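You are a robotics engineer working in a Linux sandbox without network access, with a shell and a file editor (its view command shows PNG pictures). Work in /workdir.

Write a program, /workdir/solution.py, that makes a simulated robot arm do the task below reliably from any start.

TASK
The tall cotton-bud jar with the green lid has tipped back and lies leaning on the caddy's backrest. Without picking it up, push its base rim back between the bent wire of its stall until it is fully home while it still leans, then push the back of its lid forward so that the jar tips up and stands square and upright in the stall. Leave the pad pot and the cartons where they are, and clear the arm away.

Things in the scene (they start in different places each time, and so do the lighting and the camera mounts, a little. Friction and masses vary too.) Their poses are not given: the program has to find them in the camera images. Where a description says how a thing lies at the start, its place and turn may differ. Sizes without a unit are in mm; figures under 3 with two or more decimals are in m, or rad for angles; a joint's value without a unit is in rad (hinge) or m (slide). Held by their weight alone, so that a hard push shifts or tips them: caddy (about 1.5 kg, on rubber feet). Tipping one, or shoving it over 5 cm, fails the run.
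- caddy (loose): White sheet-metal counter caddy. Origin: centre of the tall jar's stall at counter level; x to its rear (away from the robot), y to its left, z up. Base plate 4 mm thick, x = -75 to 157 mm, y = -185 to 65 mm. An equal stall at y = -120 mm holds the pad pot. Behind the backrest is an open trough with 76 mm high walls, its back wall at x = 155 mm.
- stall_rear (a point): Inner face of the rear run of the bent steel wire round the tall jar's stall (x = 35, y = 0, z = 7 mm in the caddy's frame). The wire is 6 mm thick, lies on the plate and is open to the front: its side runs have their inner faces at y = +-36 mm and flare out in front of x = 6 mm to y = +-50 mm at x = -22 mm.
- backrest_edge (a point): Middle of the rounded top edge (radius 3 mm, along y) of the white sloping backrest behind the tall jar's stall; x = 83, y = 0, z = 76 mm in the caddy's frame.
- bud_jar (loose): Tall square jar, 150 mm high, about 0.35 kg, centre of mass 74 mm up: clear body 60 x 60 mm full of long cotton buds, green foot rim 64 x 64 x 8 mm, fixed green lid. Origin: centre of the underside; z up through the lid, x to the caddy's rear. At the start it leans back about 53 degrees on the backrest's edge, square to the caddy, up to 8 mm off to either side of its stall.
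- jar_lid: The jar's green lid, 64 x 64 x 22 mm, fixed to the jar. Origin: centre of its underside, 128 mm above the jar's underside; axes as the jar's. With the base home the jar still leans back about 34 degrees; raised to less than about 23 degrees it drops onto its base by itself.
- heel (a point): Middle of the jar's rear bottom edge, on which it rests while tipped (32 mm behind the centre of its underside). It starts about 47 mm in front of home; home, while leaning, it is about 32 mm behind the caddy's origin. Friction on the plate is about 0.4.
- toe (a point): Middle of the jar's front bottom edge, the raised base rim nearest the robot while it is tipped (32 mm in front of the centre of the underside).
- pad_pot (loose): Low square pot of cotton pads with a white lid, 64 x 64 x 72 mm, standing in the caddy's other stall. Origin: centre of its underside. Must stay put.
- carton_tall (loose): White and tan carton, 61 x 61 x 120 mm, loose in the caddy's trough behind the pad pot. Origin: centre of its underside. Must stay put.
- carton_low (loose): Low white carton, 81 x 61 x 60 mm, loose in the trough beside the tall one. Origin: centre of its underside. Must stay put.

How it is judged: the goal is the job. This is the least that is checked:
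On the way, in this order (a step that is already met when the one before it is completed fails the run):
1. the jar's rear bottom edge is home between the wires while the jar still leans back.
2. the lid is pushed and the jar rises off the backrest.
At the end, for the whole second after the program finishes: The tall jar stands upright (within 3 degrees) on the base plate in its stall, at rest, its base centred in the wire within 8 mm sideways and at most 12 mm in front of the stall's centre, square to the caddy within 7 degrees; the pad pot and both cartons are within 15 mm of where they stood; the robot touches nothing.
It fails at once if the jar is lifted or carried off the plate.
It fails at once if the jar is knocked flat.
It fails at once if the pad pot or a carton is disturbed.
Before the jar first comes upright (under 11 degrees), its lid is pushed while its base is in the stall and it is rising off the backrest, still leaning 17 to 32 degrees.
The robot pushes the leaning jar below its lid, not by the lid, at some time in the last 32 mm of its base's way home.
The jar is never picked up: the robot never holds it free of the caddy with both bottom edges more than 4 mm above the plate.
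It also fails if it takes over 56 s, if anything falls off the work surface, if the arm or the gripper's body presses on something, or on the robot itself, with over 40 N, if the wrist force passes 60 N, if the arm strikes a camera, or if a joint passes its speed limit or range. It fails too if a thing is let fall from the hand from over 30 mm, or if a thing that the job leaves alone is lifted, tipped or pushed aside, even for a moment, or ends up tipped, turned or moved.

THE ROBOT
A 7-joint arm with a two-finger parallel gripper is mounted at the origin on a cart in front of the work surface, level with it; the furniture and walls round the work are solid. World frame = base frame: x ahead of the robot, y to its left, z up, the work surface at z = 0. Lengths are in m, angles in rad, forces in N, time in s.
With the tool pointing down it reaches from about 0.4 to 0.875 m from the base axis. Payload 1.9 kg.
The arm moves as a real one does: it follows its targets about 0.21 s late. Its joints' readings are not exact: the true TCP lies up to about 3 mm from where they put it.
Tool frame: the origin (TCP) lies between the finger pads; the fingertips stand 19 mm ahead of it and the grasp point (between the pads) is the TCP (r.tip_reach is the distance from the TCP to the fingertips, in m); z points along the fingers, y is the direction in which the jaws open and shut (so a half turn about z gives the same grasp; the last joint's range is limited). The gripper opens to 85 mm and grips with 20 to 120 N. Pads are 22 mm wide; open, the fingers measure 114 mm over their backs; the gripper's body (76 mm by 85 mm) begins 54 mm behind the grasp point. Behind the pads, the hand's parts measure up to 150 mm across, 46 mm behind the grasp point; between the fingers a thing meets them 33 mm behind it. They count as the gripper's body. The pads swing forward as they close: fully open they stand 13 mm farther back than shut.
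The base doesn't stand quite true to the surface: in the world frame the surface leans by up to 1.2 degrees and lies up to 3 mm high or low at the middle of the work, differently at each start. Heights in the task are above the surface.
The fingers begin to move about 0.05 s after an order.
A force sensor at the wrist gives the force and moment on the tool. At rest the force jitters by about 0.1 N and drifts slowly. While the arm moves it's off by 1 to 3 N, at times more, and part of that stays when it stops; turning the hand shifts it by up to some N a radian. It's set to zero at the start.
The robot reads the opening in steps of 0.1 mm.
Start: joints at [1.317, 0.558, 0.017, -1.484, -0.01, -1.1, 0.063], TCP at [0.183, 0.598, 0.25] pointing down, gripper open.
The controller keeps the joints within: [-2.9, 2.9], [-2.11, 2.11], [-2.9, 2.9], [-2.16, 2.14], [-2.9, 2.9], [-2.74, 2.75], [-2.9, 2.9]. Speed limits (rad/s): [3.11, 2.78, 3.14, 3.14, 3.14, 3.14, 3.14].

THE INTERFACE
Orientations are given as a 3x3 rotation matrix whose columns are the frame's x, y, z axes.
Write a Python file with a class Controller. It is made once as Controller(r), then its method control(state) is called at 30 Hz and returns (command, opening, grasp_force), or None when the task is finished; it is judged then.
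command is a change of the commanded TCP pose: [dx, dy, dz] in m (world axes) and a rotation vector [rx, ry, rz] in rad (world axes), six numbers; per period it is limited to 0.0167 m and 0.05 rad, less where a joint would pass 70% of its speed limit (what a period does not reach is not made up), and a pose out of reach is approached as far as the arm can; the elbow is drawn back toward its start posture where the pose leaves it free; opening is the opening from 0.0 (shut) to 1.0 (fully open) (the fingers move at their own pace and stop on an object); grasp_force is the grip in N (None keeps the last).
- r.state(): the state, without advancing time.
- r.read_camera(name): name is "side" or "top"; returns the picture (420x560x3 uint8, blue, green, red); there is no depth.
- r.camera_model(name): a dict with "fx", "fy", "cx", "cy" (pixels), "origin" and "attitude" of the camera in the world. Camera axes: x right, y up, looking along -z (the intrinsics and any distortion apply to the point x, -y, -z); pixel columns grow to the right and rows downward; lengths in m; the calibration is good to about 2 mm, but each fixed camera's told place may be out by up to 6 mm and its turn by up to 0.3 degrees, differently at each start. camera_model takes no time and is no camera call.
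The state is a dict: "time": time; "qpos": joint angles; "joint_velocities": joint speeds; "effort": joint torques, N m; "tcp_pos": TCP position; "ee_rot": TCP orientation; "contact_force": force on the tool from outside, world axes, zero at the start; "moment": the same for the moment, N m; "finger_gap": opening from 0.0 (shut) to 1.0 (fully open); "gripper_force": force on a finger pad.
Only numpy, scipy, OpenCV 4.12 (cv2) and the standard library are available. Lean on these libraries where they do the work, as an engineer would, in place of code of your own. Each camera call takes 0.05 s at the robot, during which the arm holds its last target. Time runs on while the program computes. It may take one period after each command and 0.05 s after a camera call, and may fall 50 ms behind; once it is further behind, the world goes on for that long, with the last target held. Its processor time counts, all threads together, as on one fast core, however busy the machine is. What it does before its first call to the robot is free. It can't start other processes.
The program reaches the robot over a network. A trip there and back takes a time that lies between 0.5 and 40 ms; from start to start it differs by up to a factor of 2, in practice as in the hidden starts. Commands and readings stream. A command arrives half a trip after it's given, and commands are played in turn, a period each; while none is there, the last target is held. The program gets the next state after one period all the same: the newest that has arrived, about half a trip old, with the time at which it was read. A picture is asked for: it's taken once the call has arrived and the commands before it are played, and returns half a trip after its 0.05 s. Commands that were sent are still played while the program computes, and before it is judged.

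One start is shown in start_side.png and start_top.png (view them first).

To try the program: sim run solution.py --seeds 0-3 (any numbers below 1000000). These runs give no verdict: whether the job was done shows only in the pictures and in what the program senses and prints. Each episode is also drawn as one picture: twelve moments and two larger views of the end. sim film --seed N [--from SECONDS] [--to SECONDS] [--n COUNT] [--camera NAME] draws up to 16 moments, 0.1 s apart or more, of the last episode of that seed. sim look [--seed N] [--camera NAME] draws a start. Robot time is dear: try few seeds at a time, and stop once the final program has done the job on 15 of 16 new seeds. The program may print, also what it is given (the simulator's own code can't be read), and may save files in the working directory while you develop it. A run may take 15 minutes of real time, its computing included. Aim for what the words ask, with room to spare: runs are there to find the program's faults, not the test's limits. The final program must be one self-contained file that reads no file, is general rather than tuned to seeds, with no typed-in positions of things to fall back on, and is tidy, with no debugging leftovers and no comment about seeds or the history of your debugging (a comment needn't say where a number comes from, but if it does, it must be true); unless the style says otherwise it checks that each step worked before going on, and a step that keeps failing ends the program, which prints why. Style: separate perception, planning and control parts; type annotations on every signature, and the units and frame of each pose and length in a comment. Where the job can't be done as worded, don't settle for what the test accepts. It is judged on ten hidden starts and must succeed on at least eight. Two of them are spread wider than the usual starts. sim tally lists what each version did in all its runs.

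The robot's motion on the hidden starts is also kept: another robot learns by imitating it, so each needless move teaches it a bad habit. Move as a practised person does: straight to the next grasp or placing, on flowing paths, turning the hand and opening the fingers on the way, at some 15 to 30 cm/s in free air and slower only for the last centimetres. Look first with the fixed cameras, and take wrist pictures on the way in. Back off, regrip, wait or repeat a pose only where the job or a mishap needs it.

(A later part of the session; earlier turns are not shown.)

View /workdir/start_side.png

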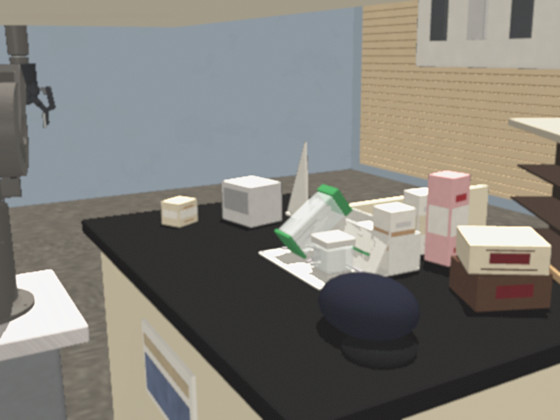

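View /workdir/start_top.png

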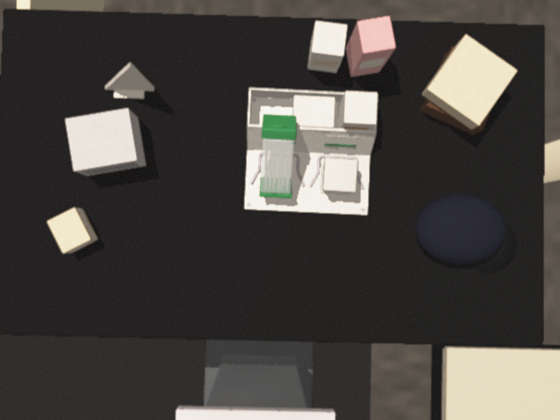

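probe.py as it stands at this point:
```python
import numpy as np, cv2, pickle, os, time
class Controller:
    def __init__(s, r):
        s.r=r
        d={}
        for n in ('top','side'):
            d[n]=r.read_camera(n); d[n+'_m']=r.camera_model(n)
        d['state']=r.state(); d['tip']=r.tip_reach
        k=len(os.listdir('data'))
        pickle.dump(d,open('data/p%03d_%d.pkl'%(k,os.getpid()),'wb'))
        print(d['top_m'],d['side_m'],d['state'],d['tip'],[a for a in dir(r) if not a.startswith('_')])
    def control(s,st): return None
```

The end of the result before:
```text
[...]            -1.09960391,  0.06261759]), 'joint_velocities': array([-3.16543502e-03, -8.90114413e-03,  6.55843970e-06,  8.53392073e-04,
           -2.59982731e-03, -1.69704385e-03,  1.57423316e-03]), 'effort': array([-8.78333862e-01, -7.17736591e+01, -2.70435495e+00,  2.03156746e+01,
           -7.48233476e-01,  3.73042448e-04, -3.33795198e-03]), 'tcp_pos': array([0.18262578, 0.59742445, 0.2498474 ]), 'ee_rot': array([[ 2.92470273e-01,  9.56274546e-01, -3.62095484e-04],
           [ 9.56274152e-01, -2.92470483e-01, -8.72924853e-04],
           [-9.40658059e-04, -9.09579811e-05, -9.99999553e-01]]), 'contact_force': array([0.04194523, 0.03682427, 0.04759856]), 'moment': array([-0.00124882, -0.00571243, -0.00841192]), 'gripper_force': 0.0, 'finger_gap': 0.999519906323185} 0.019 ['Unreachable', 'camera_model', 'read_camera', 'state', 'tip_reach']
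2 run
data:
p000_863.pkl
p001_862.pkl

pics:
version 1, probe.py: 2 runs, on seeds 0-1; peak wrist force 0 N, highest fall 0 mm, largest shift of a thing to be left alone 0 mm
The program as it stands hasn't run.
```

```bash
cd /workdir; sim run probe.py --seeds 2-9 | grep seed; ls data; sim look --seed 3; ls pics
cat > view.py <<'E'
import pickle,glob,cv2,numpy as np
fs=sorted(glob.glob('data/p*.pkl'))
for n in ('top','side'):
    ims=[pickle.load(open(f,'rb'))[n] for f in fs[:9]]
    cv2.imwrite('pics/all_%s.png'%n,np.vstack([np.hstack(ims[i:i+3]) for i in (0,3,6)]))
E
python3 view.py
```

View /workdir/pics/all_top.png

View /workdir/pics/all_side.png

```text
seed 2: ran (1.41 s)
seed 3: ran (1.41 s)
seed 4: ran (1.41 s)
seed 5: ran (1.41 s)
seed 6: ran (1.41 s)
seed 7: ran (1.41 s)
seed 8: ran (1.41 s)
seed 9: ran (1.41 s)
p000_863.pkl
p001_862.pkl
p002_909.pkl
p003_907.pkl
p004_913.pkl
p005_911.pkl
p006_940.pkl
p007_943.pkl
p008_949.pkl
p009_946.pkl
picture: /workdir/pics/look_1.png
look_1.png
```

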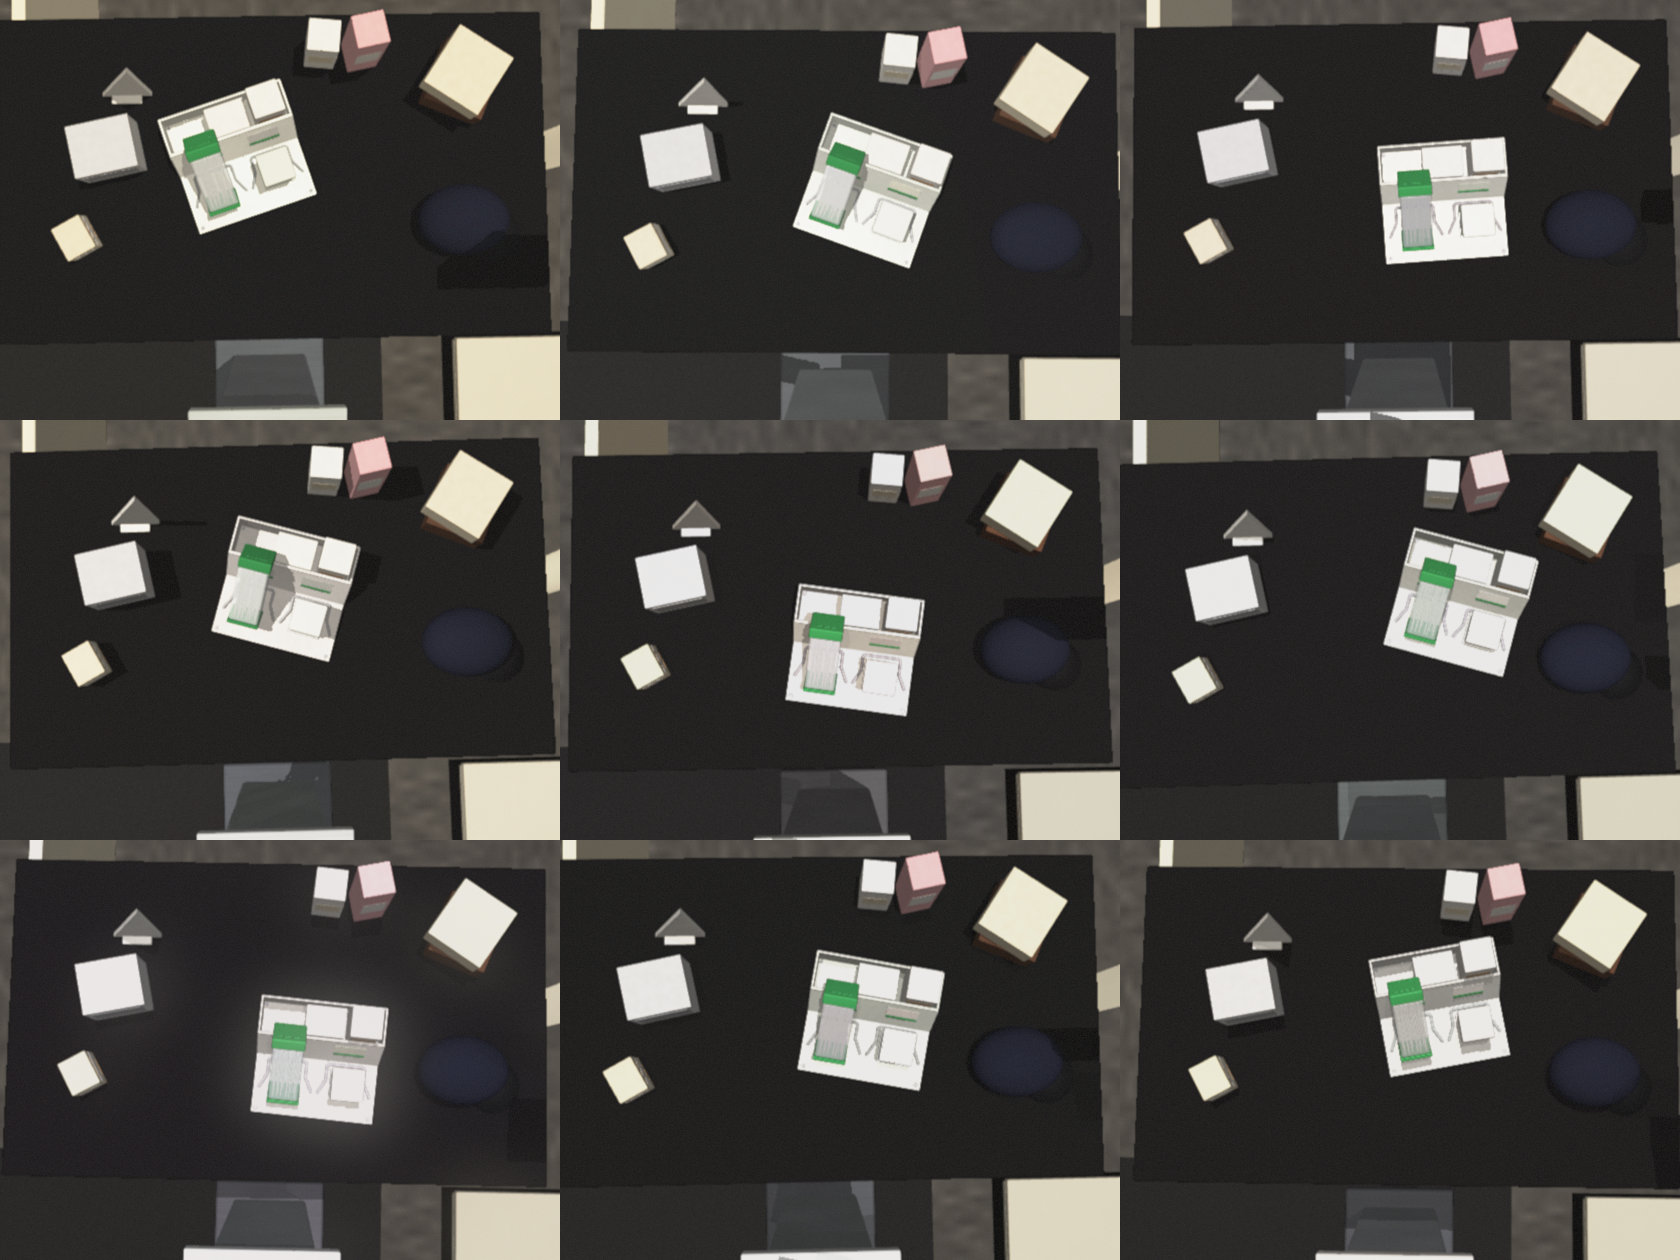

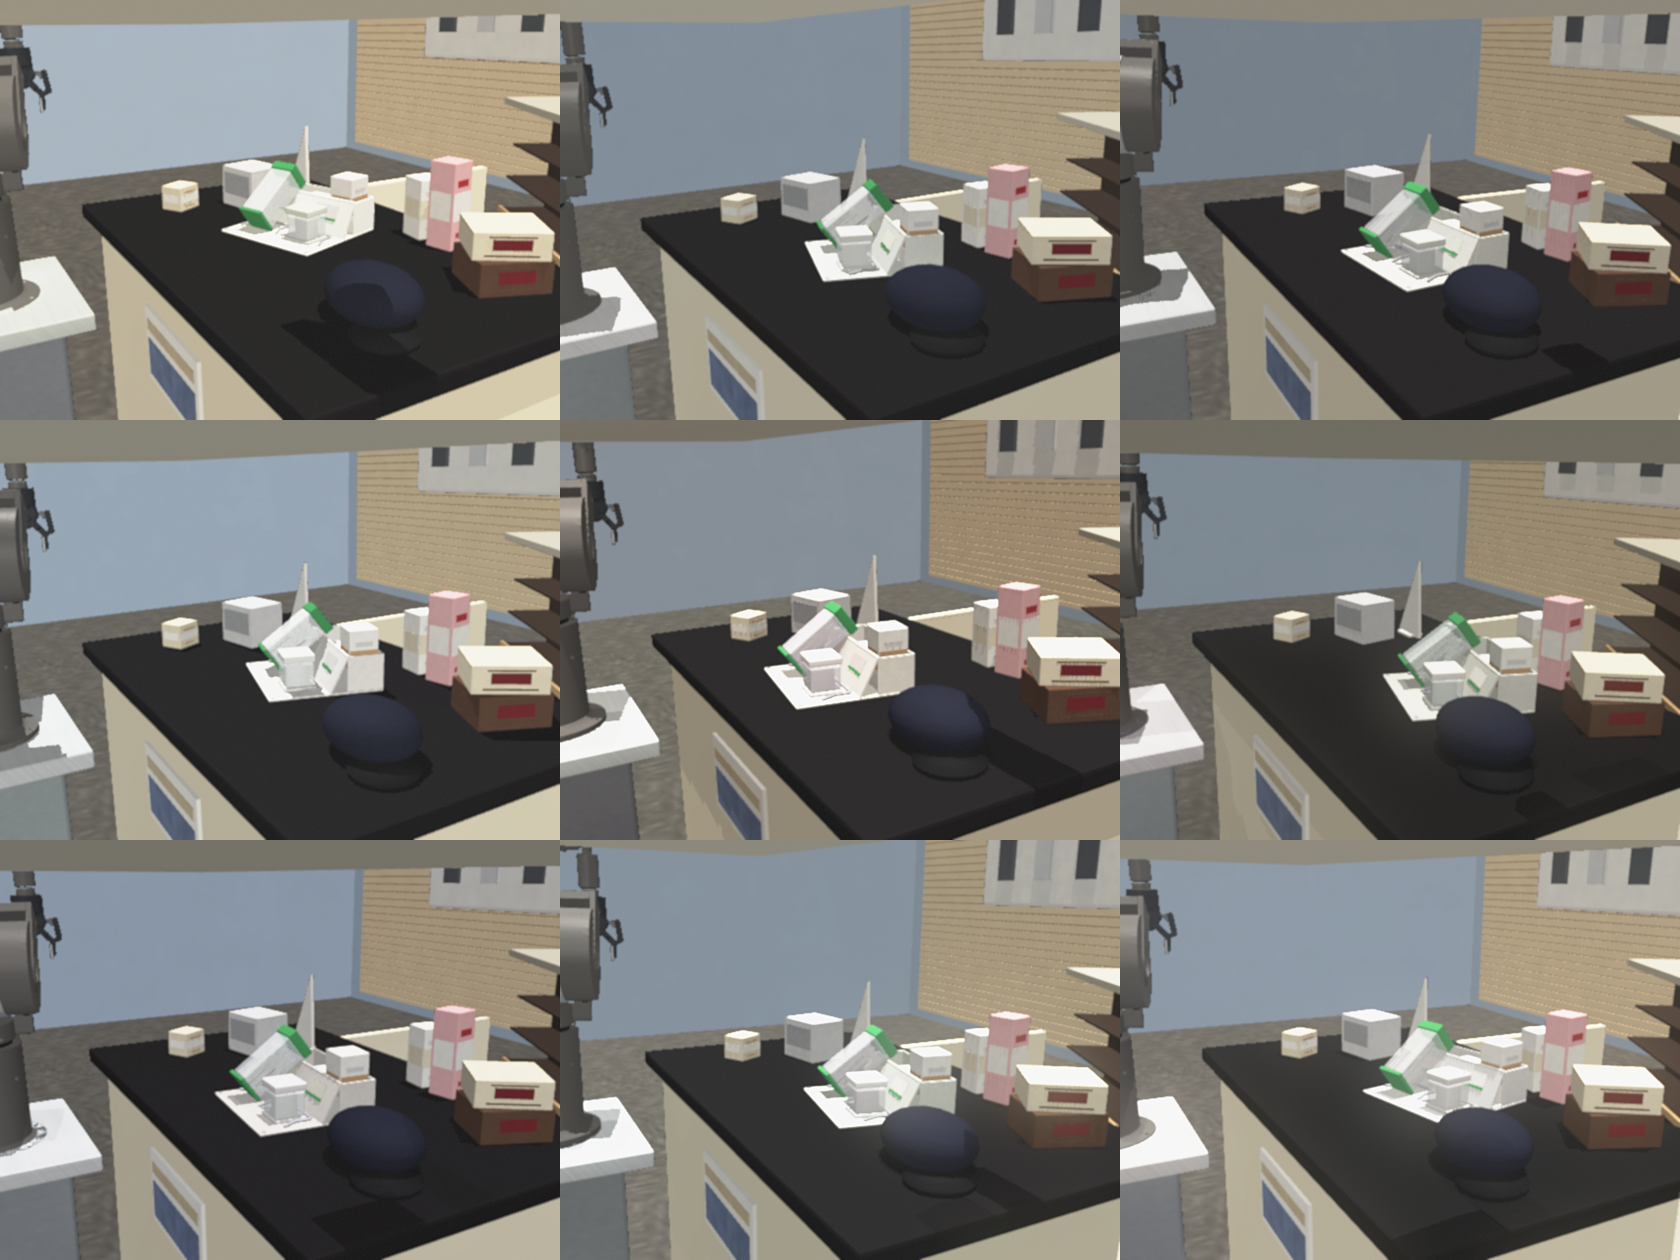

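```bash
cd /workdir; cat > view2.py <<'E'
import pickle,glob,cv2,numpy as np
fs=sorted(glob.glob('data/p*.pkl'))
rows=[]
for f in [fs[0],fs[3],fs[6]]:
    d=pickle.load(open(f,'rb')); r=[]
    for n in ('top','side'):
        im=d[n]; b=im.astype(int); g=(b[...,1]-np.maximum(b[...,0],b[...,2]))>30
        y,x=np.argwhere(g).mean(0).astype(int); x+=25
        r.append(cv2.resize(im[y-80:y+80,x-95:x+95],None,fx=4.2,fy=4.2,interpolation=cv2.INTER_CUBIC))
    rows.append(np.hstack(r))
cv2.imwrite('pics/z.png',np.vstack(rows))
E
python3 view2.py
```

View /workdir/pics/z.png

View /workdir/pics/look_1.png

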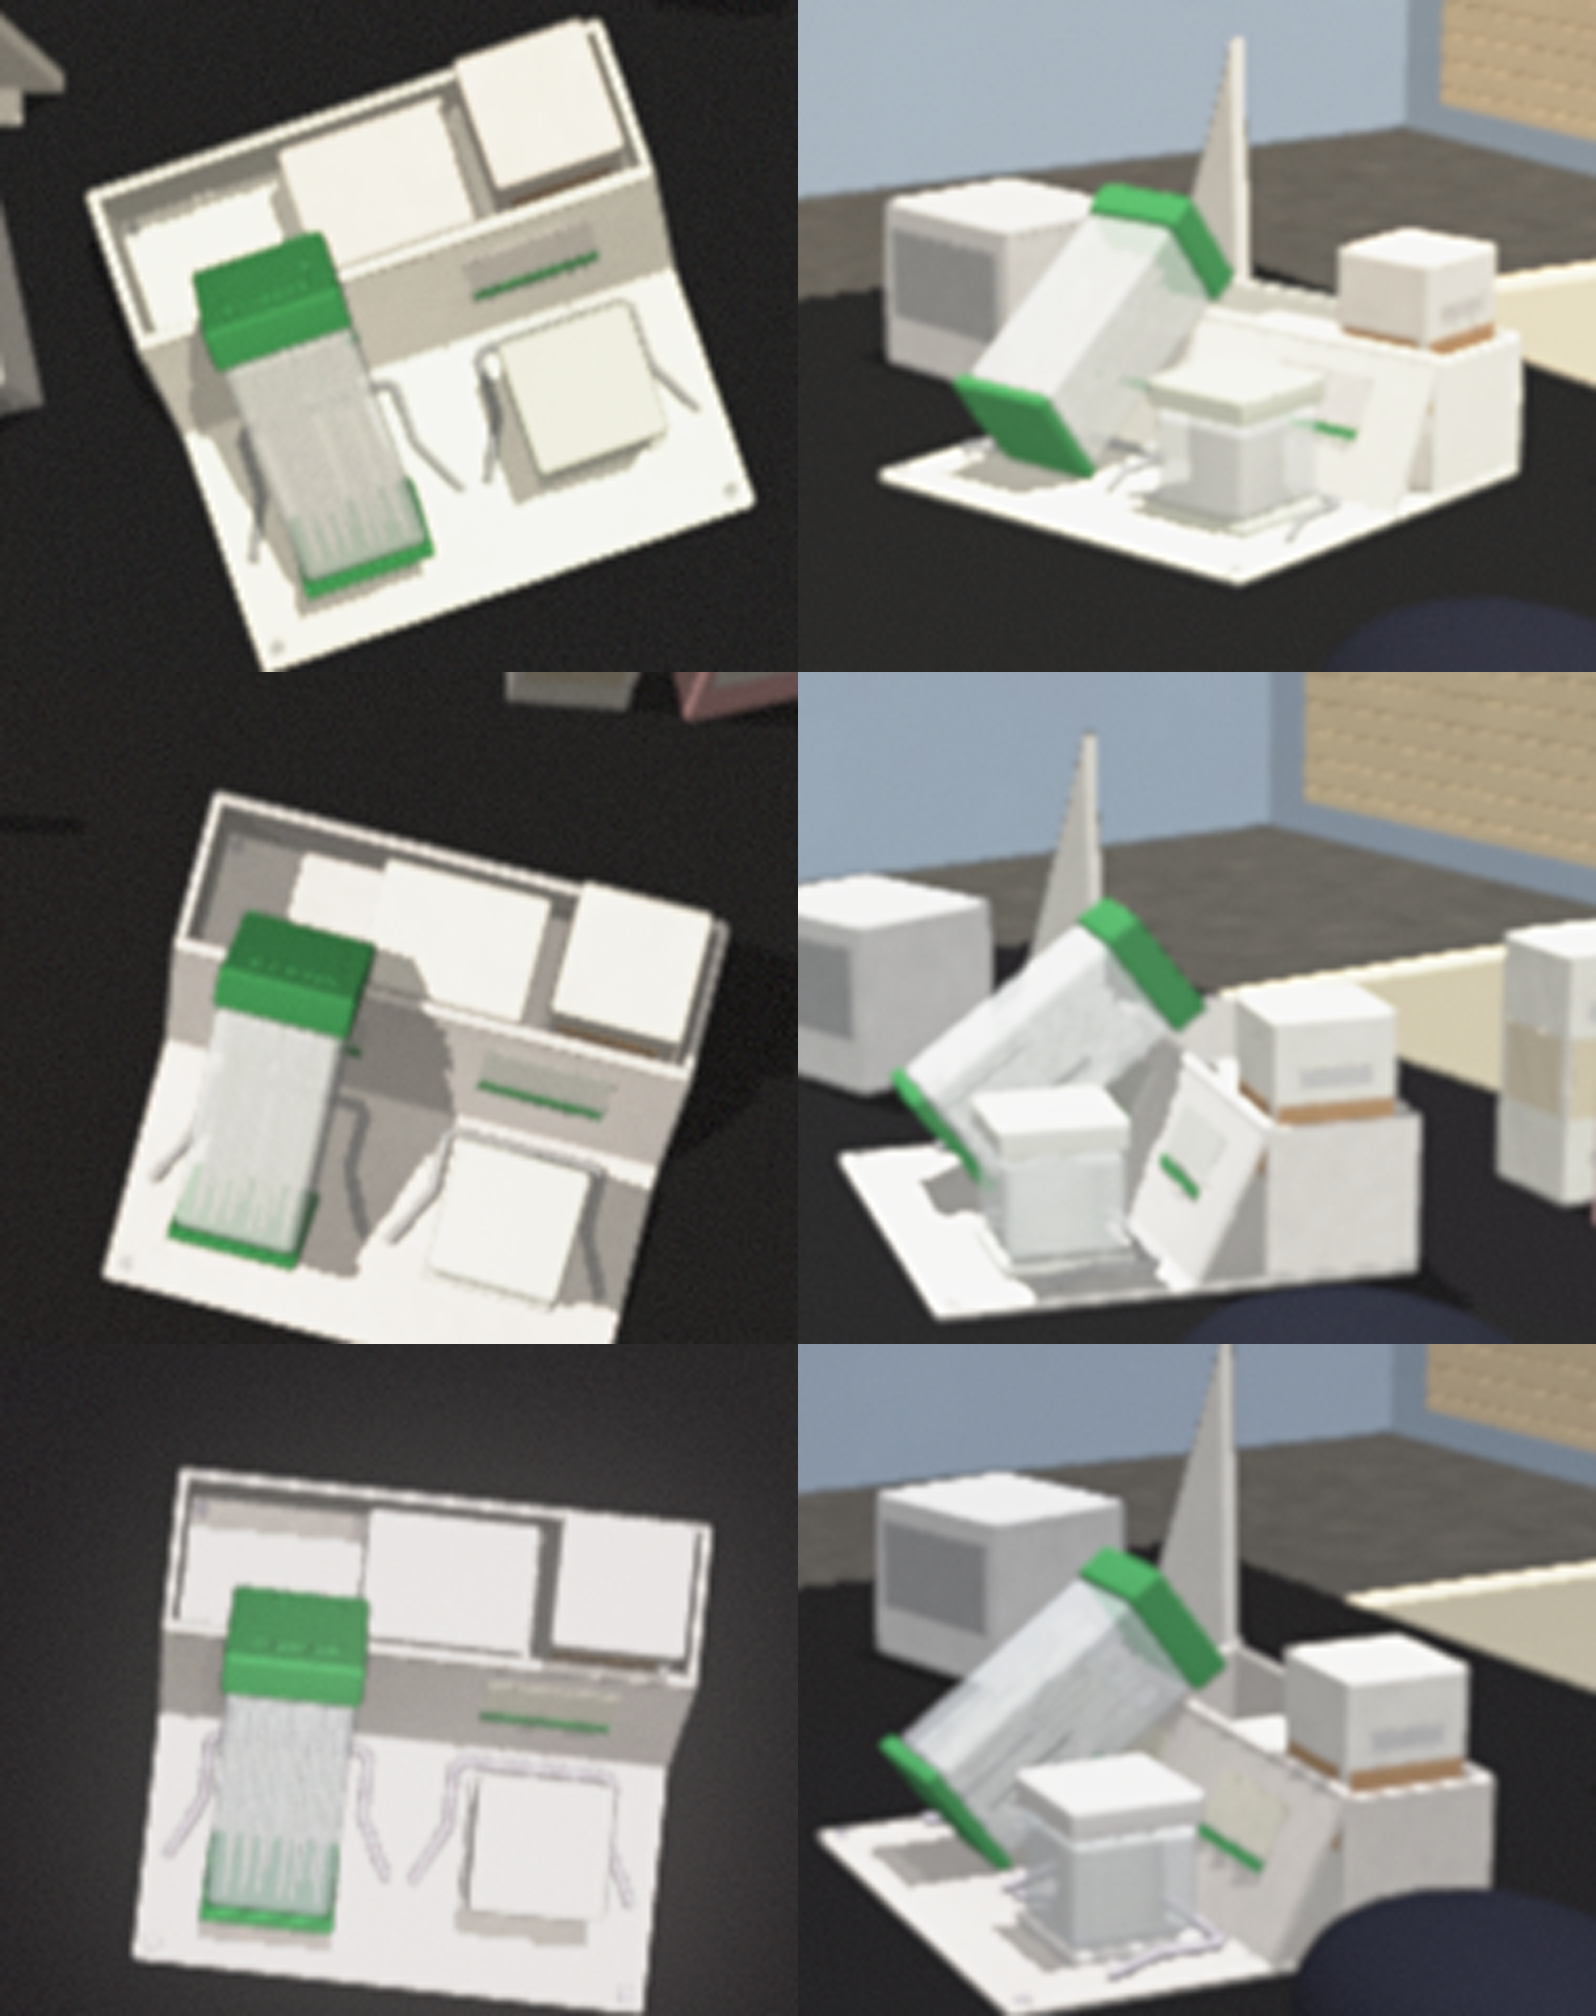

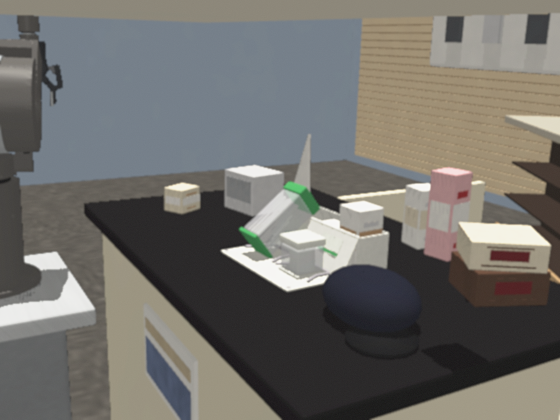

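```bash
cd /workdir; cat > part1.py <<'E'
"""Stand the leaning cotton-bud jar up in its stall with two pushes.

The hand points down with its jaws a little apart, so that the sides of the two
pads form a straight, two-point pusher. It slides the jar's base rim home until
it feels the wire, passes over the jar and draws the lid forward until the jar
drops onto its base.

Units are m, rad, s and N; picture positions are (column, row) in px. Frames:
  world  the robot's base: x ahead, y left, z up.
  caddy  centre of the jar's stall at counter level: x to the rear, y left, z up.
  jar    centre of the jar's underside: z through the lid, x to the rear.
"""
from __future__ import annotations

from dataclasses import dataclass, replace
from itertools import product
from typing import Any, Generator, NamedTuple, Optional, Sequence

import cv2
import numpy as np
from scipy.interpolate import BSpline
from scipy.optimize import least_squares
from scipy.spatial.transform import Rotation

Array = np.ndarray


class StepFailed(Exception):
    """A step of the job did not work and cannot be put right."""


# ------------------------------------------------------------------ geometry

PLATE_TOP = 0.004                           # m, caddy z
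PLATE_FRONT, PLATE_REAR = -0.075, 0.157     # m, caddy x
PLATE_RIGHT, PLATE_LEFT = -0.185, 0.065     # m, caddy y
BACKREST_X, WALL_TOP = 0.083, 0.076         # m, caddy x and z of the backrest's edge
BACKREST_RADIUS = 0.003                     # m
HEEL_START, HEEL_HOME = -0.015, 0.032       # m, caddy x of the heel
JAR_HALF, BODY_HALF = 0.032, 0.030          # m, half widths of rim or lid, and of the body
RIM_TOP, LID_BOTTOM, LID_TOP = 0.008, 0.128, 0.150      # m, jar z

# Points of the jar: m, jar frame.
HEEL = np.array([JAR_HALF, 0.0, 0.0])
TOE = np.array([-JAR_HALF, 0.0, 0.0])
LID_BACK = np.array([JAR_HALF, 0.0, LID_TOP])
LID_FRONT = np.array([-JAR_HALF, 0.0, LID_TOP])
LID_CENTRE = np.array([0.0, 0.0, (LID_BOTTOM + LID_TOP) / 2])
LID_CORNERS = np.array(list(product((-JAR_HALF, JAR_HALF), (-JAR_HALF, JAR_HALF),
                                    (LID_BOTTOM, LID_TOP))))


def resting_lean(heel: float) -> float:
    """Lean (rad) of a jar lying on the backrest with its heel at caddy x = heel (m)."""
    run, rise = BACKREST_X - heel, WALL_TOP - PLATE_TOP
    gap = BACKREST_RADIUS - (JAR_HALF - BODY_HALF)
    return float(np.arctan2(run, rise) - np.arcsin(gap / np.hypot(run, rise)))


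class CaddyPose(NamedTuple):
    """The caddy in the world: origin (m) and turns about the world's x, y and z (rad)."""
    x: float
    y: float
    z: float
    roll: float
    pitch: float
    yaw: float

    def rotation(self) -> Array:
        """The caddy's axes in the world, as columns."""
        return Rotation.from_euler("xyz", self[3:]).as_matrix()

    def to_world(self, points: Array) -> Array:
        """Caddy-frame points (m) in the world (m)."""
        return points @ self.rotation().T + self[:3]

    def from_world(self, points: Array) -> Array:
        """World points (m) in the caddy frame (m)."""
        return (points - self[:3]) @ self.rotation()


class JarPose(NamedTuple):
    """The jar with its heel on the plate, in the caddy frame."""
    heel: float     # m, x of the heel
    side: float     # m, y of the heel
    turn: float     # rad, about z
    lean: float     # rad, backward from upright

    def to_caddy(self, points: Array) -> Array:
        """Jar-frame points (m) in the caddy frame (m)."""
        rotation = Rotation.from_euler("yz", (self.lean, self.turn)).as_matrix()
        return (points - HEEL) @ rotation.T + (self.heel, self.side, PLATE_TOP)


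# ---------------------------------------------------------------- perception

CAMERAS = ("top", "side")
GREEN_LEVEL = 25.0          # least greenness of the lid, grey levels
EDGE_CONTRAST = 8.0         # least slope of a usable edge, grey levels per px
EDGE_SIGMA = 1.0            # px
SHIFT_SIGMA = 2.5           # px, picture shift due to a camera's calibration error
HEIGHT_SIGMA = 0.0025       # m, height of the counter
TILT_SIGMA = 0.01           # rad, tilt of the counter

# Stretches of the caddy's outline seen from above, anticlockwise: m, caddy frame.
CADDY_OUTLINE = np.array([
    [(PLATE_FRONT, PLATE_LEFT, PLATE_TOP), (PLATE_FRONT, PLATE_RIGHT, PLATE_TOP)],
    [(PLATE_FRONT, PLATE_RIGHT, PLATE_TOP), (0.03, PLATE_RIGHT, PLATE_TOP)],
    [(PLATE_REAR, -0.08, WALL_TOP), (PLATE_REAR, PLATE_LEFT, WALL_TOP)],
    [(0.03, PLATE_LEFT, PLATE_TOP), (PLATE_FRONT, PLATE_LEFT, PLATE_TOP)]])
# The toe's edge, in the same sense: m, jar frame.
TOE_EDGE = np.array([[(-JAR_HALF, JAR_HALF, 0.0), (-JAR_HALF, -JAR_HALF, 0.0)]])


class View:
    """One picture with the model of the camera that took it."""

    def __init__(self, picture: Array, model: dict[str, Any]) -> None:
        colour = picture.astype(np.float32)
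        self.bright = cv2.cvtColor(colour, cv2.COLOR_BGR2GRAY)
        self.green = colour[..., 1] - (colour[..., 0] + colour[..., 2]) / 2
        self.origin = np.asarray(model["origin"], float)            # m, world
        self.axes = np.asarray(model["attitude"], float) * (1, -1, -1)
        self.focal = np.array([model["fx"], model["fy"]])           # px
        self.centre = np.array([model["cx"], model["cy"]])          # px

    def project(self, points: Array) -> Array:
        """Picture positions (px) of world points (m)."""
        local = (points - self.origin) @ self.axes
        return local[..., :2] / local[..., 2:] * self.focal + self.centre

    def point_at_height(self, pixel: Array, height: float) -> Array:
        """The world point (m) seen at a pixel, given its world z (m)."""
        ray = self.axes @ np.append((pixel - self.centre) / self.focal, 1.0)
        return self.origin + ray * (height - self.origin[2]) / ray[2]

    def lid_blob(self) -> Array:
        """Centre (px) of the largest green patch that is compact enough to be the lid."""
        mask = cv2.morphologyEx((self.green > GREEN_LEVEL).astype(np.uint8),
                                cv2.MORPH_OPEN, np.ones((5, 5), np.uint8))
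        count, _, stats, centres = cv2.connectedComponentsWithStats(mask)
        if count < 2:
            raise StepFailed("the green lid is not in view")
        return centres[1 + np.argmax(stats[1:, cv2.CC_STAT_AREA])]


@dataclass(frozen=True)
class Scene:
    """All that is known from the pictures."""
    caddy: CaddyPose
    jar: JarPose
    shifts: Array       # px, a row per camera: where things appear less where its model says

    def vector(self) -> Array:
        """The scene as 14 numbers: caddy pose, jar pose and picture shifts."""
        return np.concatenate([self.caddy, self.jar, self.shifts.ravel()])

    @staticmethod
    def from_vector(values: Array) -> Scene:
        """The inverse of vector()."""
        return Scene(CaddyPose(*values[:6]), JarPose(*values[6:10]), values[10:].reshape(2, 2))

    def pixels(self, views: dict[str, View], camera: str, points: Array, on_jar: bool) -> Array:
        """Picture positions (px) of points (m) given in the jar or the caddy frame."""
        world = self.caddy.to_world(self.jar.to_caddy(points) if on_jar else points)
        return views[camera].project(world) + self.shifts[CAMERAS.index(camera)]


# Which entries of Scene.vector() a fit may change.
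ALL_FREE = tuple(range(14))
JAR_FREE = (6, 7, 8, 9)
SLIDE_FREE = (6, 9)


class EdgeMatch(NamedTuple):
    """Model points on an outline and where that outline was found in a picture."""
    camera: str
    on_jar: bool
    points: Array       # m, jar frame if on_jar, else caddy frame
    found: Array        # px
    normals: Array      # outward unit vectors in the picture
    sought: int         # how many points were looked for

    def errors(self, scene: Scene, views: dict[str, View]) -> Array:
        """Distances (px) across the outline from the model to the picture."""
        model = scene.pixels(views, self.camera, self.points, self.on_jar)
        return np.sum((model - self.found) * self.normals, axis=1)


def sample(image: Array, pixels: Array) -> Array:
    """Interpolated image values at a two-dimensional array of positions (px)."""
    return cv2.remap(image, pixels.astype(np.float32), None, cv2.INTER_LINEAR)


def outline_points(scene: Scene, views: dict[str, View], camera: str, edges: Array,
                   on_jar: bool) -> tuple[Array, Array, Array]:
    """Points along anticlockwise edges: in their own frame (m), in px, and outward normals."""
    ends = scene.pixels(views, camera, edges.reshape(-1, 3), on_jar).reshape(-1, 2, 2)
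    points, normals = [], []
    for (first, last), along in zip(edges, ends[:, 1] - ends[:, 0]):
        length = np.linalg.norm(along)
        shares = np.linspace(0.15, 0.85, int(np.clip(length / 3, 2, 12)))
        points.append(first + np.outer(shares, last - first))
        normals.append(np.tile(np.array([-along[1], along[0]]) / length, (len(shares), 1)))
    stacked = np.vstack(points)
    return stacked, scene.pixels(views, camera, stacked, on_jar), np.vstack(normals)


def match_edges(scene: Scene, views: dict[str, View], camera: str, edges: Array,
                on_jar: bool, reach: float) -> EdgeMatch:
    """Find where green (jar) or brightness (caddy) drops, within reach (px) of the edges."""
    points, pixels, normals = outline_points(scene, views, camera, edges, on_jar)
    step = 0.25
    offsets = np.arange(-reach, reach + step / 2, step)
    line = pixels[:, None] + offsets[:, None] * normals[:, None]
    image = views[camera].green if on_jar else views[camera].bright
    drop = (sample(image, line - normals[:, None]) - sample(image, line + normals[:, None])) / 2
    best = drop.argmax(axis=1)
    usable = (drop.max(axis=1) > EDGE_CONTRAST) & (best > 0) & (best < len(offsets) - 1)
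    found = line[np.arange(len(line)), best]
    return EdgeMatch(camera, on_jar, points[usable], found[usable], normals[usable], len(points))


def match_scene(scene: Scene, views: dict[str, View], reach: float) -> list[EdgeMatch]:
    """Match the lid's silhouette in each view and, from above, the caddy and a raised toe."""
    matches = []
    for camera in views:
        corners = scene.pixels(views, camera, LID_CORNERS, True).astype(np.float32)
        hull = LID_CORNERS[cv2.convexHull(corners, clockwise=True, returnPoints=False).ravel()]
        silhouette = np.stack([hull, np.roll(hull, -1, axis=0)], axis=1)
        matches.append(match_edges(scene, views, camera, silhouette, True, reach))
    if "top" in views:
        matches.append(match_edges(scene, views, "top", CADDY_OUTLINE, False, reach))
        if scene.jar.lean > np.radians(25):
            matches.append(match_edges(scene, views, "top", TOE_EDGE, True, reach))
    return matches


def fit_scene(scene: Scene, views: dict[str, View], free: Sequence[int], resting: bool,
              reaches: Sequence[float]) -> Scene:
    """Fit the free entries of the scene to the pictures, narrowing the search (px) in turn."""
    values, chosen = scene.vector(), list(free)

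    def residuals(trial: Array, matches: list[EdgeMatch]) -> Array:
        values[chosen] = trial
        guess = Scene.from_vector(values)
        edges = np.concatenate([match.errors(guess, views) for match in matches]) / EDGE_SIGMA
        off_backrest = guess.jar.lean - resting_lean(guess.jar.heel) if resting else 0.0
        priors = [guess.caddy.z / HEIGHT_SIGMA, guess.caddy.roll / TILT_SIGMA,
                  guess.caddy.pitch / TILT_SIGMA, off_backrest / 0.003]
        # Only the edges get a robust loss: the priors have no outliers.
        robust = np.sign(edges) * np.sqrt(np.log1p(edges ** 2))
        return np.concatenate([robust, priors, guess.shifts.ravel() / SHIFT_SIGMA])

    for reach in reaches:
        matches = match_scene(scene, views, reach)
        values[chosen] = least_squares(residuals, values[chosen], args=(matches,), x_scale="jac",
                                       ftol=1e-3, max_nfev=12).x
        scene = Scene.from_vector(values.copy())
    for match in match_scene(scene, views, reaches[-1]):
        if np.sum(np.abs(match.errors(scene, views)) < 1.2) < 0.4 * match.sought:
            thing = "jar" if match.on_jar else "caddy"
            raise StepFailed(f"the {thing} does not fit the {match.camera} picture")
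    return scene


def find_scene(views: dict[str, View]) -> Scene:
    """Find the caddy and the jar that lies on its backrest, with no prior position."""
    jar = JarPose(HEEL_START, 0.0, 0.0, resting_lean(HEEL_START))
    lid = jar.to_caddy(LID_CENTRE)
    lid_world = views["top"].point_at_height(views["top"].lid_blob(), lid[2])

    def scene_turned_by(yaw: float) -> Scene:
        x, y, _ = lid_world - Rotation.from_euler("z", yaw).apply(lid)
        return Scene(CaddyPose(x, y, 0.0, 0.0, 0.0, yaw), jar, np.zeros((2, 2)))

    def outline_contrast(scene: Scene) -> float:
        _, pixels, normals = outline_points(scene, views, "top", CADDY_OUTLINE, False)
        across = np.array([3.0, 6.0, 9.0])[:, None, None] * normals
        bright = views["top"].bright
        return float(np.mean(sample(bright, pixels - across) - sample(bright, pixels + across)))

    scene = max(map(scene_turned_by, np.radians(np.arange(-80, 81, 2))), key=outline_contrast)
    scene = fit_scene(scene, {"top": views["top"]}, ALL_FREE, True, (10.0, 4.0))
    return fit_scene(scene, views, ALL_FREE, True, (9.0, 4.0, 2.5))


def refind_jar(scene: Scene, views: dict[str, View], candidates: Sequence[JarPose],
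               free: Sequence[int], resting: bool) -> Scene:
    """Find the jar again, from the candidate pose whose lid covers the most green."""
    probes = np.vstack([LID_CENTRE, (LID_CORNERS + LID_CENTRE) / 2])

    def greenness(guess: Scene) -> float:
        return sum(float(sample(view.green, guess.pixels(views, camera, probes, True)[None]).sum())
                   for camera, view in views.items())

    best = max((replace(scene, jar=jar) for jar in candidates), key=greenness)
    return fit_scene(best, views, free, resting, (5.0, 2.5))

E
cat > tp.py <<'E'
import pickle,glob,time,sys
from part1 import *
tiles=[]
for f in sorted(glob.glob('data/p*.pkl')):
    d=pickle.load(open(f,'rb')); t=time.process_time()
    v={n:View(d[n],d[n+'_m']) for n in CAMERAS}
    try: s=find_scene(v)
    except StepFailed as e: print(f,e); continue
    t=time.process_time()-t
    ms=match_scene(s,v,2.5)
    print(f[5:9],'%.2fs'%t,np.round(np.array(s.caddy[:3])*1e3,1),np.round(np.degrees(s.caddy[3:]),1),np.round(np.array(s.jar[:2])*1e3,1),np.round(np.degrees(s.jar[2:]),1),s.shifts.ravel().round(1),[(len(m.points),m.sought,round(float(m.errors(s,v).mean()),2),round(float(m.errors(s,v).std()),2)) for m in ms], 'reach %.3f'%np.hypot(*s.caddy.to_world(np.array([.145,0,0]))[:2]))
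    for n in CAMERAS:
        c=s.pixels(v,n,np.array([0.03,-.05,.05]),False).astype(int); K=3
        im=cv2.resize(d[n][c[1]-85:c[1]+85,c[0]-85:c[0]+85],None,fx=K,fy=K,interpolation=cv2.INTER_CUBIC)
        for m in ms:
            if m.camera==n:
                for p in s.pixels(v,n,m.points,m.on_jar): cv2.circle(im,tuple(((p-c+85+.5)*K-.5).round().astype(int)),1,(0,0,255),-1)
        tiles.append(im)
cv2.imwrite('pics/fit.png',np.vstack([np.hstack(tiles[i:i+4]) for i in (0,4,8)]))
E
python3 tp.py
```

View /workdir/pics/fit.png

```text
p000 0.08s [5.962e+02 9.710e+01 4.000e-01] [ 0.2  1.2 17.4] [-14.4  -2.8] [ 1.3 53.1] [-0.7  2.5  1.7  2.5] [(38, 38, 1.04, 0.61), (18, 32, 0.21, 0.55), (48, 48, -0.31, 0.26), (10, 10, 0.23, 0.21)] reach 0.748
p001 0.07s [594.9   1.7   2. ] [  0.2   0.7 -20.4] [-14.7  11.2] [-2.9 53.2] [ 0.2 -0.6 -1.5  0.5] [(38, 38, 1.01, 0.62), (28, 28, 0.3, 0.35), (48, 48, -0.43, 0.31), (10, 10, 0.37, 0.49)] reach 0.732
p002 0.10s [526.  -51.6  -0.8] [-0.3  0.   3.2] [-14.   -1.3] [ 0.  52.9] [ 0.2 -0.4 -0.6  2.7] [(37, 38, 0.84, 0.78), (22, 35, 0.42, 0.75), (48, 48, -0.27, 0.26), (10, 10, 0.6, 0.23)] reach 0.672
p003 0.09s [618.3  40.4   2.3] [  0.1   0.7 -17. ] [-14.1   3.6] [-0.2 53. ] [ 0.9 -0.9 -2.4 -1.4] [(36, 37, 0.99, 0.65), (22, 30, 0.57, 0.72), (48, 48, -0.31, 0.25), (10, 10, 0.33, 0.23)] reach 0.757
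p004 0.08s [493.3  16.5   1.2] [ 0.5  0.2 -9.1] [-12.9   8.4] [-7.5 52.6] [ 0.3  0.2 -0.4 -2.7] [(34, 40, 0.83, 0.93), (28, 30, 0.29, 0.54), (48, 48, -0.08, 0.24), (8, 10, 0.22, 0.83)] reach 0.636
p005 0.08s [613.1 -81.1   1.1] [  0.2   0.4 -17.5] [-13.1  10.3] [-6.6 52.7] [-0.8  1.9  1.9 -0.7] [(31, 38, 0.81, 0.77), (30, 32, 0.22, 0.62), (48, 48, -0.19, 0.24), (8, 10, 0.28, 0.77)] reach 0.762
p006 0.08s [502.6 -41.9   2.6] [-0.2  1.  -5.5] [-14.3   3.7] [-0.8 53.1] [ 1.2  0.9 -0.9 -2. ] [(37, 37, 0.88, 0.54), (20, 32, 0.36, 0.58), (48, 48, -0.3, 0.3), (10, 10, 0.1, 0.32)] reach 0.649
p007 0.10s [577.2 -33.    0.6] [ -0.1   0.3 -11.2] [-14.5   4.8] [-0.9 53.1] [ 1.8 -1.1 -2.5 -0.7] [(37, 38, 0.81, 0.71), (21, 31, 0.46, 0.64), (48, 48, -0.18, 0.27), (10, 10, 0.32, 0.2)] reach 0.722
p008 0.08s [ 5.996e+02 -2.970e+01  3.000e-01] [-0.2  1.1 10.4] [-14.5   7. ] [ 0.5 53.2] [ 2.3 -1.5 -3.9  1.9] [(37, 37, 0.96, 0.54), (21, 34, 0.29, 0.42), (48, 48, -0.27, 0.33), (10, 10, 0.15, 0.23)] reach 0.742
p009 0.06s [4.971e+02 3.490e+01 3.000e-01] [-0.3  0.9 10.9] [-14.6  -3.3] [ 1.1 53.2] [0.4 1.1 0.2 2. ] [(38, 38, 0.89, 0.58), (20, 34, 0.27, 0.42), (48, 48, -0.31, 0.28), (10, 10, 0.28, 0.21)] reach 0.643
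```

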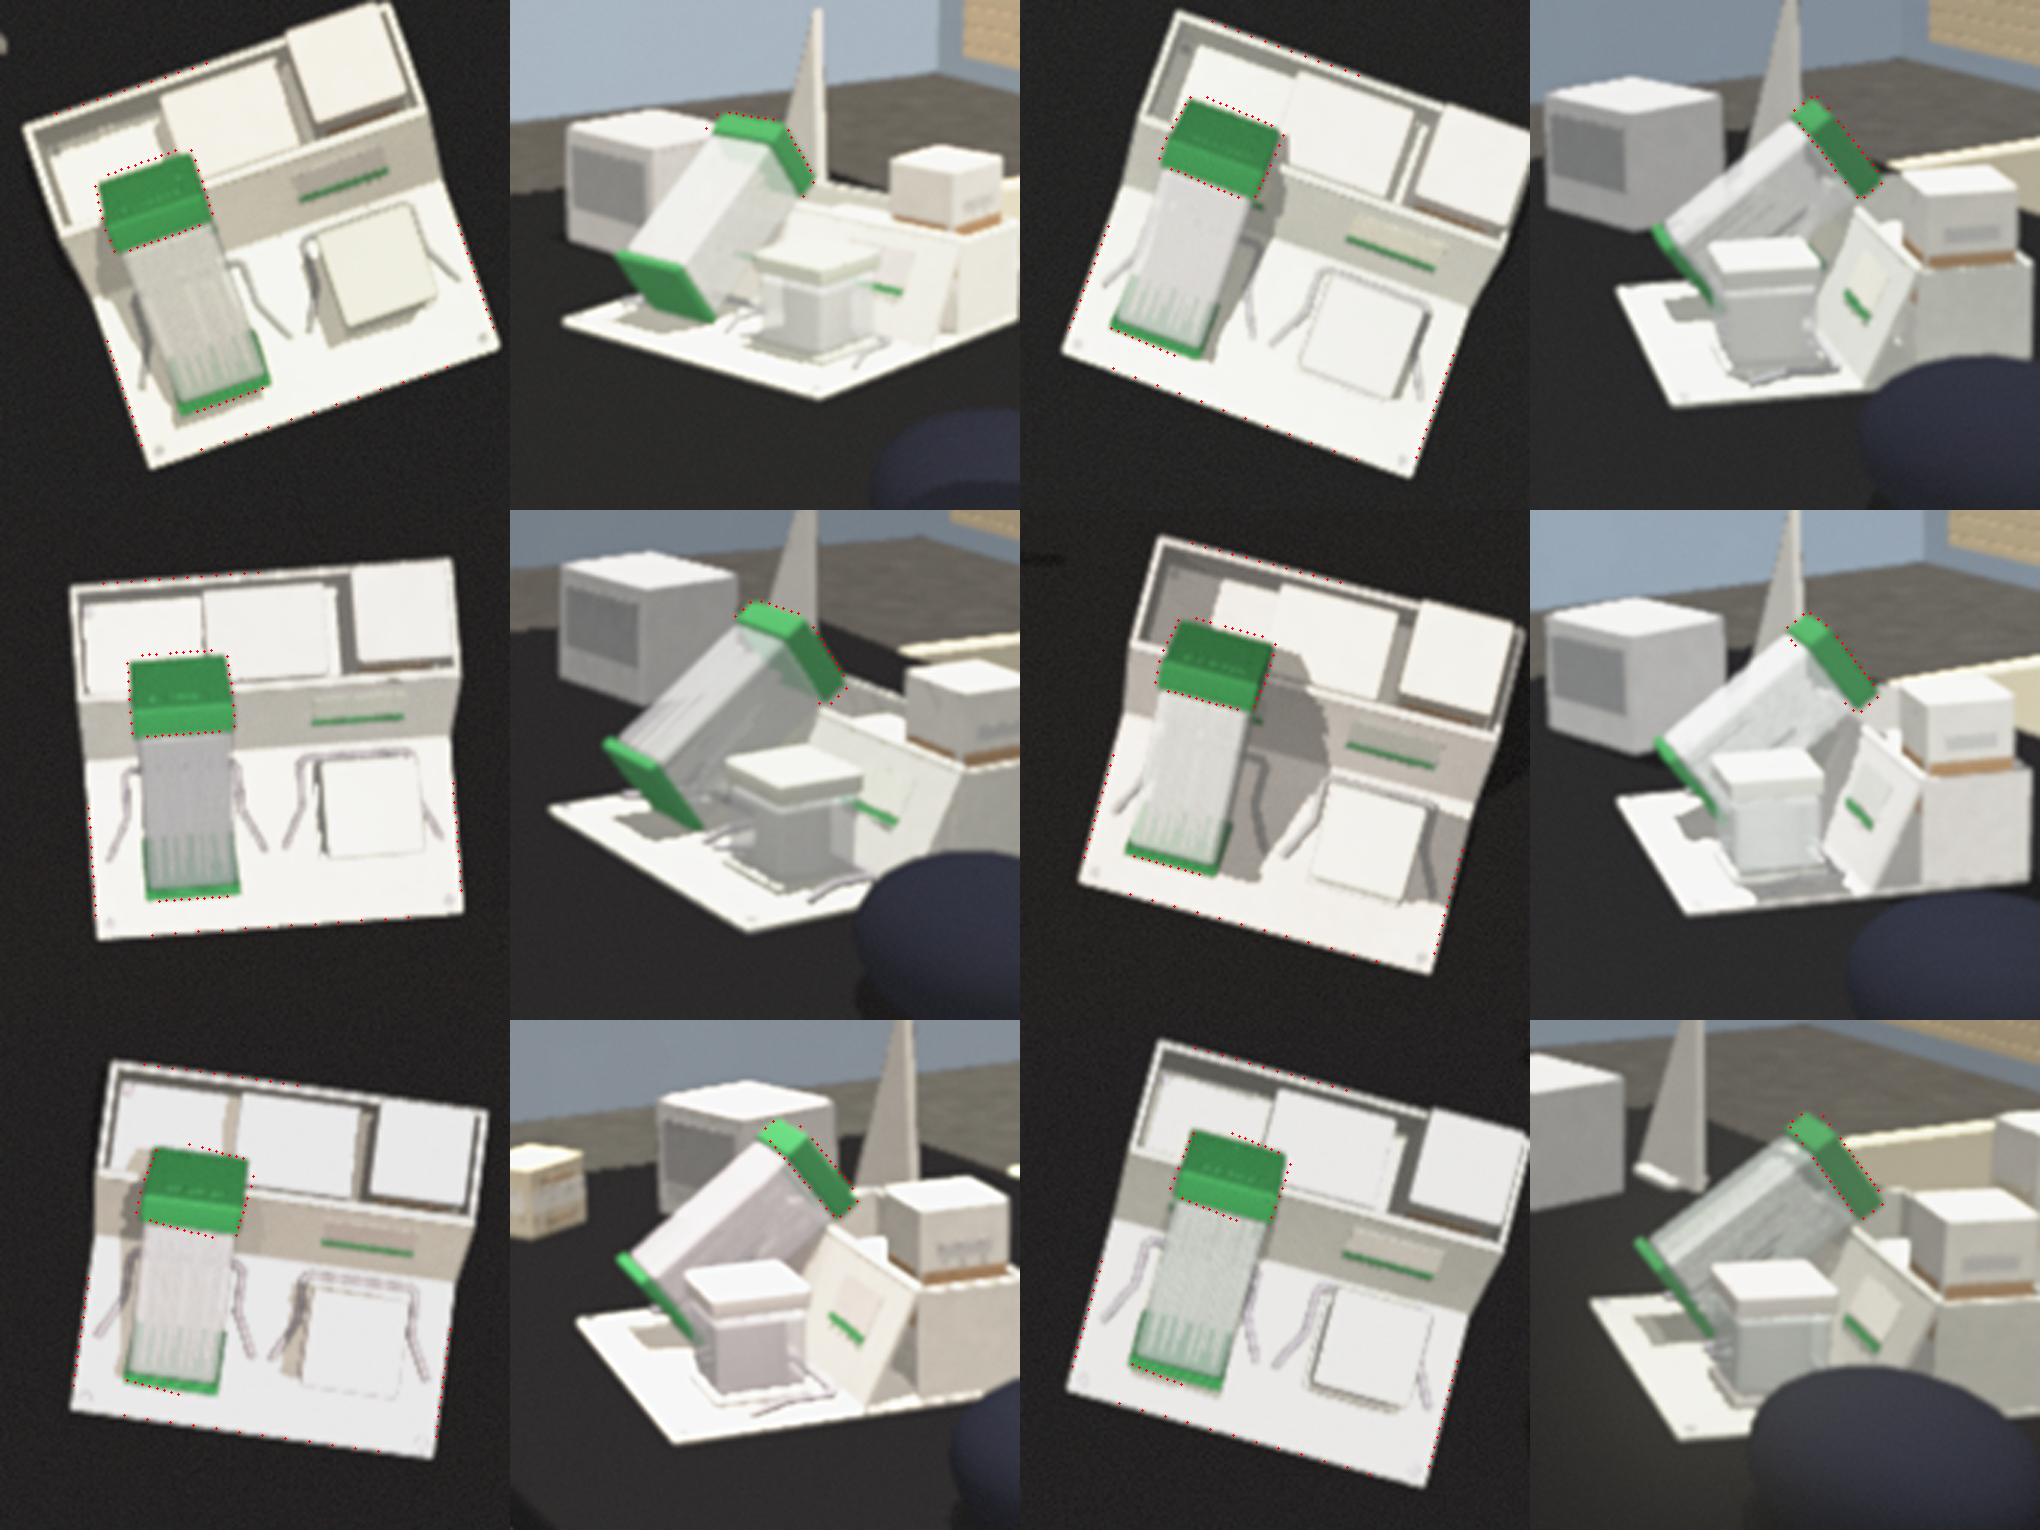

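```bash
cd /workdir; python3 - <<'E'
s=open('part1.py').read()
s=s.replace("colour = picture.astype(np.float32)","colour = cv2.LUT(picture, LINEAR_LIGHT)")
s=s.replace('GREEN_LEVEL = 25.0','LINEAR_LIGHT = (255 * np.linspace(0, 1, 256) ** 2.2).astype(np.float32)\nGREEN_LEVEL = 15.0').replace("EDGE_CONTRAST = 8.0","EDGE_CONTRAST = 4.0")
open('part1.py','w').write(s)
E
sed -i 's/^tiles=\[\]/tiles=[];np.set_printoptions(suppress=True)/' tp.py; python3 tp.py
python3 - <<'E'
import pickle,glob,numpy as np
np.set_printoptions(linewidth=200)
d=pickle.load(open(sorted(glob.glob('/workdir/data/p*'))[2],'rb'))
im=d['top']; print(im[182,270:318].T); print(im[165:200,295].T); print(im[240,258:272].T)
E
```

```text
data/p000_863.pkl the jar does not fit the top picture
p001 0.06s [595.    2.3   1. ] [  0.2   0.7 -20. ] [-15.2   8.1] [-0.8 53.3] [ 0.4 -0.5 -1.5  0.5] [(38, 38, 0.46, 0.27), (29, 29, 0.31, 0.31), (48, 48, -0.22, 0.21), (10, 10, 0.17, 0.25)] reach 0.733
p002 0.06s [526.9 -50.   -2.2] [ 0.  -0.2  3.3] [-14.7   2. ] [-1.9 53.1] [ 1.   0.1 -0.2  1.5] [(38, 38, 0.47, 0.33), (33, 34, 0.58, 0.52), (48, 48, -0.06, 0.27), (10, 10, 0.4, 0.39)] reach 0.673
p003 0.07s [618.9  40.6   1.3] [  0.5   0.3 -16.7] [-14.2   9.6] [-3.8 53. ] [ 1.  -0.5 -1.3 -2.4] [(37, 37, 0.74, 0.66), (29, 29, 0.6, 0.47), (48, 48, -0.12, 0.23), (10, 10, 0.15, 0.46)] reach 0.758
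p004 0.07s [493.7  17.9  -1. ] [ 0.7  0.2 -8.8] [-14.    3.6] [-4.2 53. ] [ 0.9  0.5 -0.5 -3.1] [(39, 39, 0.69, 0.56), (30, 30, 0.81, 0.77), (48, 48, 0.09, 0.25), (10, 10, 0.07, 0.46)] reach 0.637
p005 0.07s [613.8 -80.5  -0.8] [  0.5   0.6 -17. ] [-13.9   8.3] [-5. 53.] [-0.5  2.2  2.1 -1.4] [(38, 38, 0.61, 0.67), (30, 31, 0.58, 0.67), (48, 48, 0.02, 0.19), (9, 10, 0.28, 0.59)] reach 0.762
p006 0.06s [503.8 -41.7   1.5] [-0.   0.6 -5.2] [-14.8   4.1] [-0.8 53.2] [ 1.3  1.3 -0.5 -2.5] [(37, 37, 0.59, 0.34), (30, 33, 0.38, 0.39), (48, 48, -0.16, 0.24), (10, 10, 0.05, 0.35)] reach 0.651
data/p007_943.pkl the jar does not fit the top picture
data/p008_949.pkl the jar does not fit the top picture
data/p009_946.pkl the jar does not fit the top picture
[[231 233 232 231 232 231 218 143  81  75  77  76  77  76  80  80  76  75  78  73  80  80  81  85  86  85  82  84  86  84  79  77  77  74  78  77  76  78  77  76  81 118 161 170 176 175 176 173]
 [237 238 238 237 237 236 225 166 131 133 136 135 136 135 140 138 135 133 135 130 139 141 142 150 153 148 147 146 151 148 140 136 132 131 136 137 136 137 136 135 131 141 172 179 187 185 184 182]
 [239 240 240 239 239 239 228 151  72  58  60  61  62  59  63  62  60  58  62  57  63  64  63  67  68  68  66  65  68  66  62  60  61  60  62  62  60  61  60  59  71 122 174 184 189 189 189 187]]
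[[241 241 241 241 222 140  79  76  78  77  76  78  78  75  77  77  79  85  86  78  79  94  99  93  91  90  92  89  90  91 120 164 186 181 178]
 [244 244 244 244 233 178 136 135 137 135 135 137 135 135 136 135 138 148 152 140 141 162 173 166 162 161 162 159 160 157 161 177 190 183 181]
 [245 245 245 246 232 143  66  59  62  61  59  61  61  60  61  59  63  68  68  62  64  75  77  72  71  70  73  70  69  74 111 163 189 182 178]]
[[ 34  29  32  30  31  52 146 236 243 242 242 242 241 241]
 [ 31  28  32  31  32  55 155 243 246 245 245 245 244 244]
 [ 35  31  37  32  33  58 159 245 247 246 245 245 245 245]]
```

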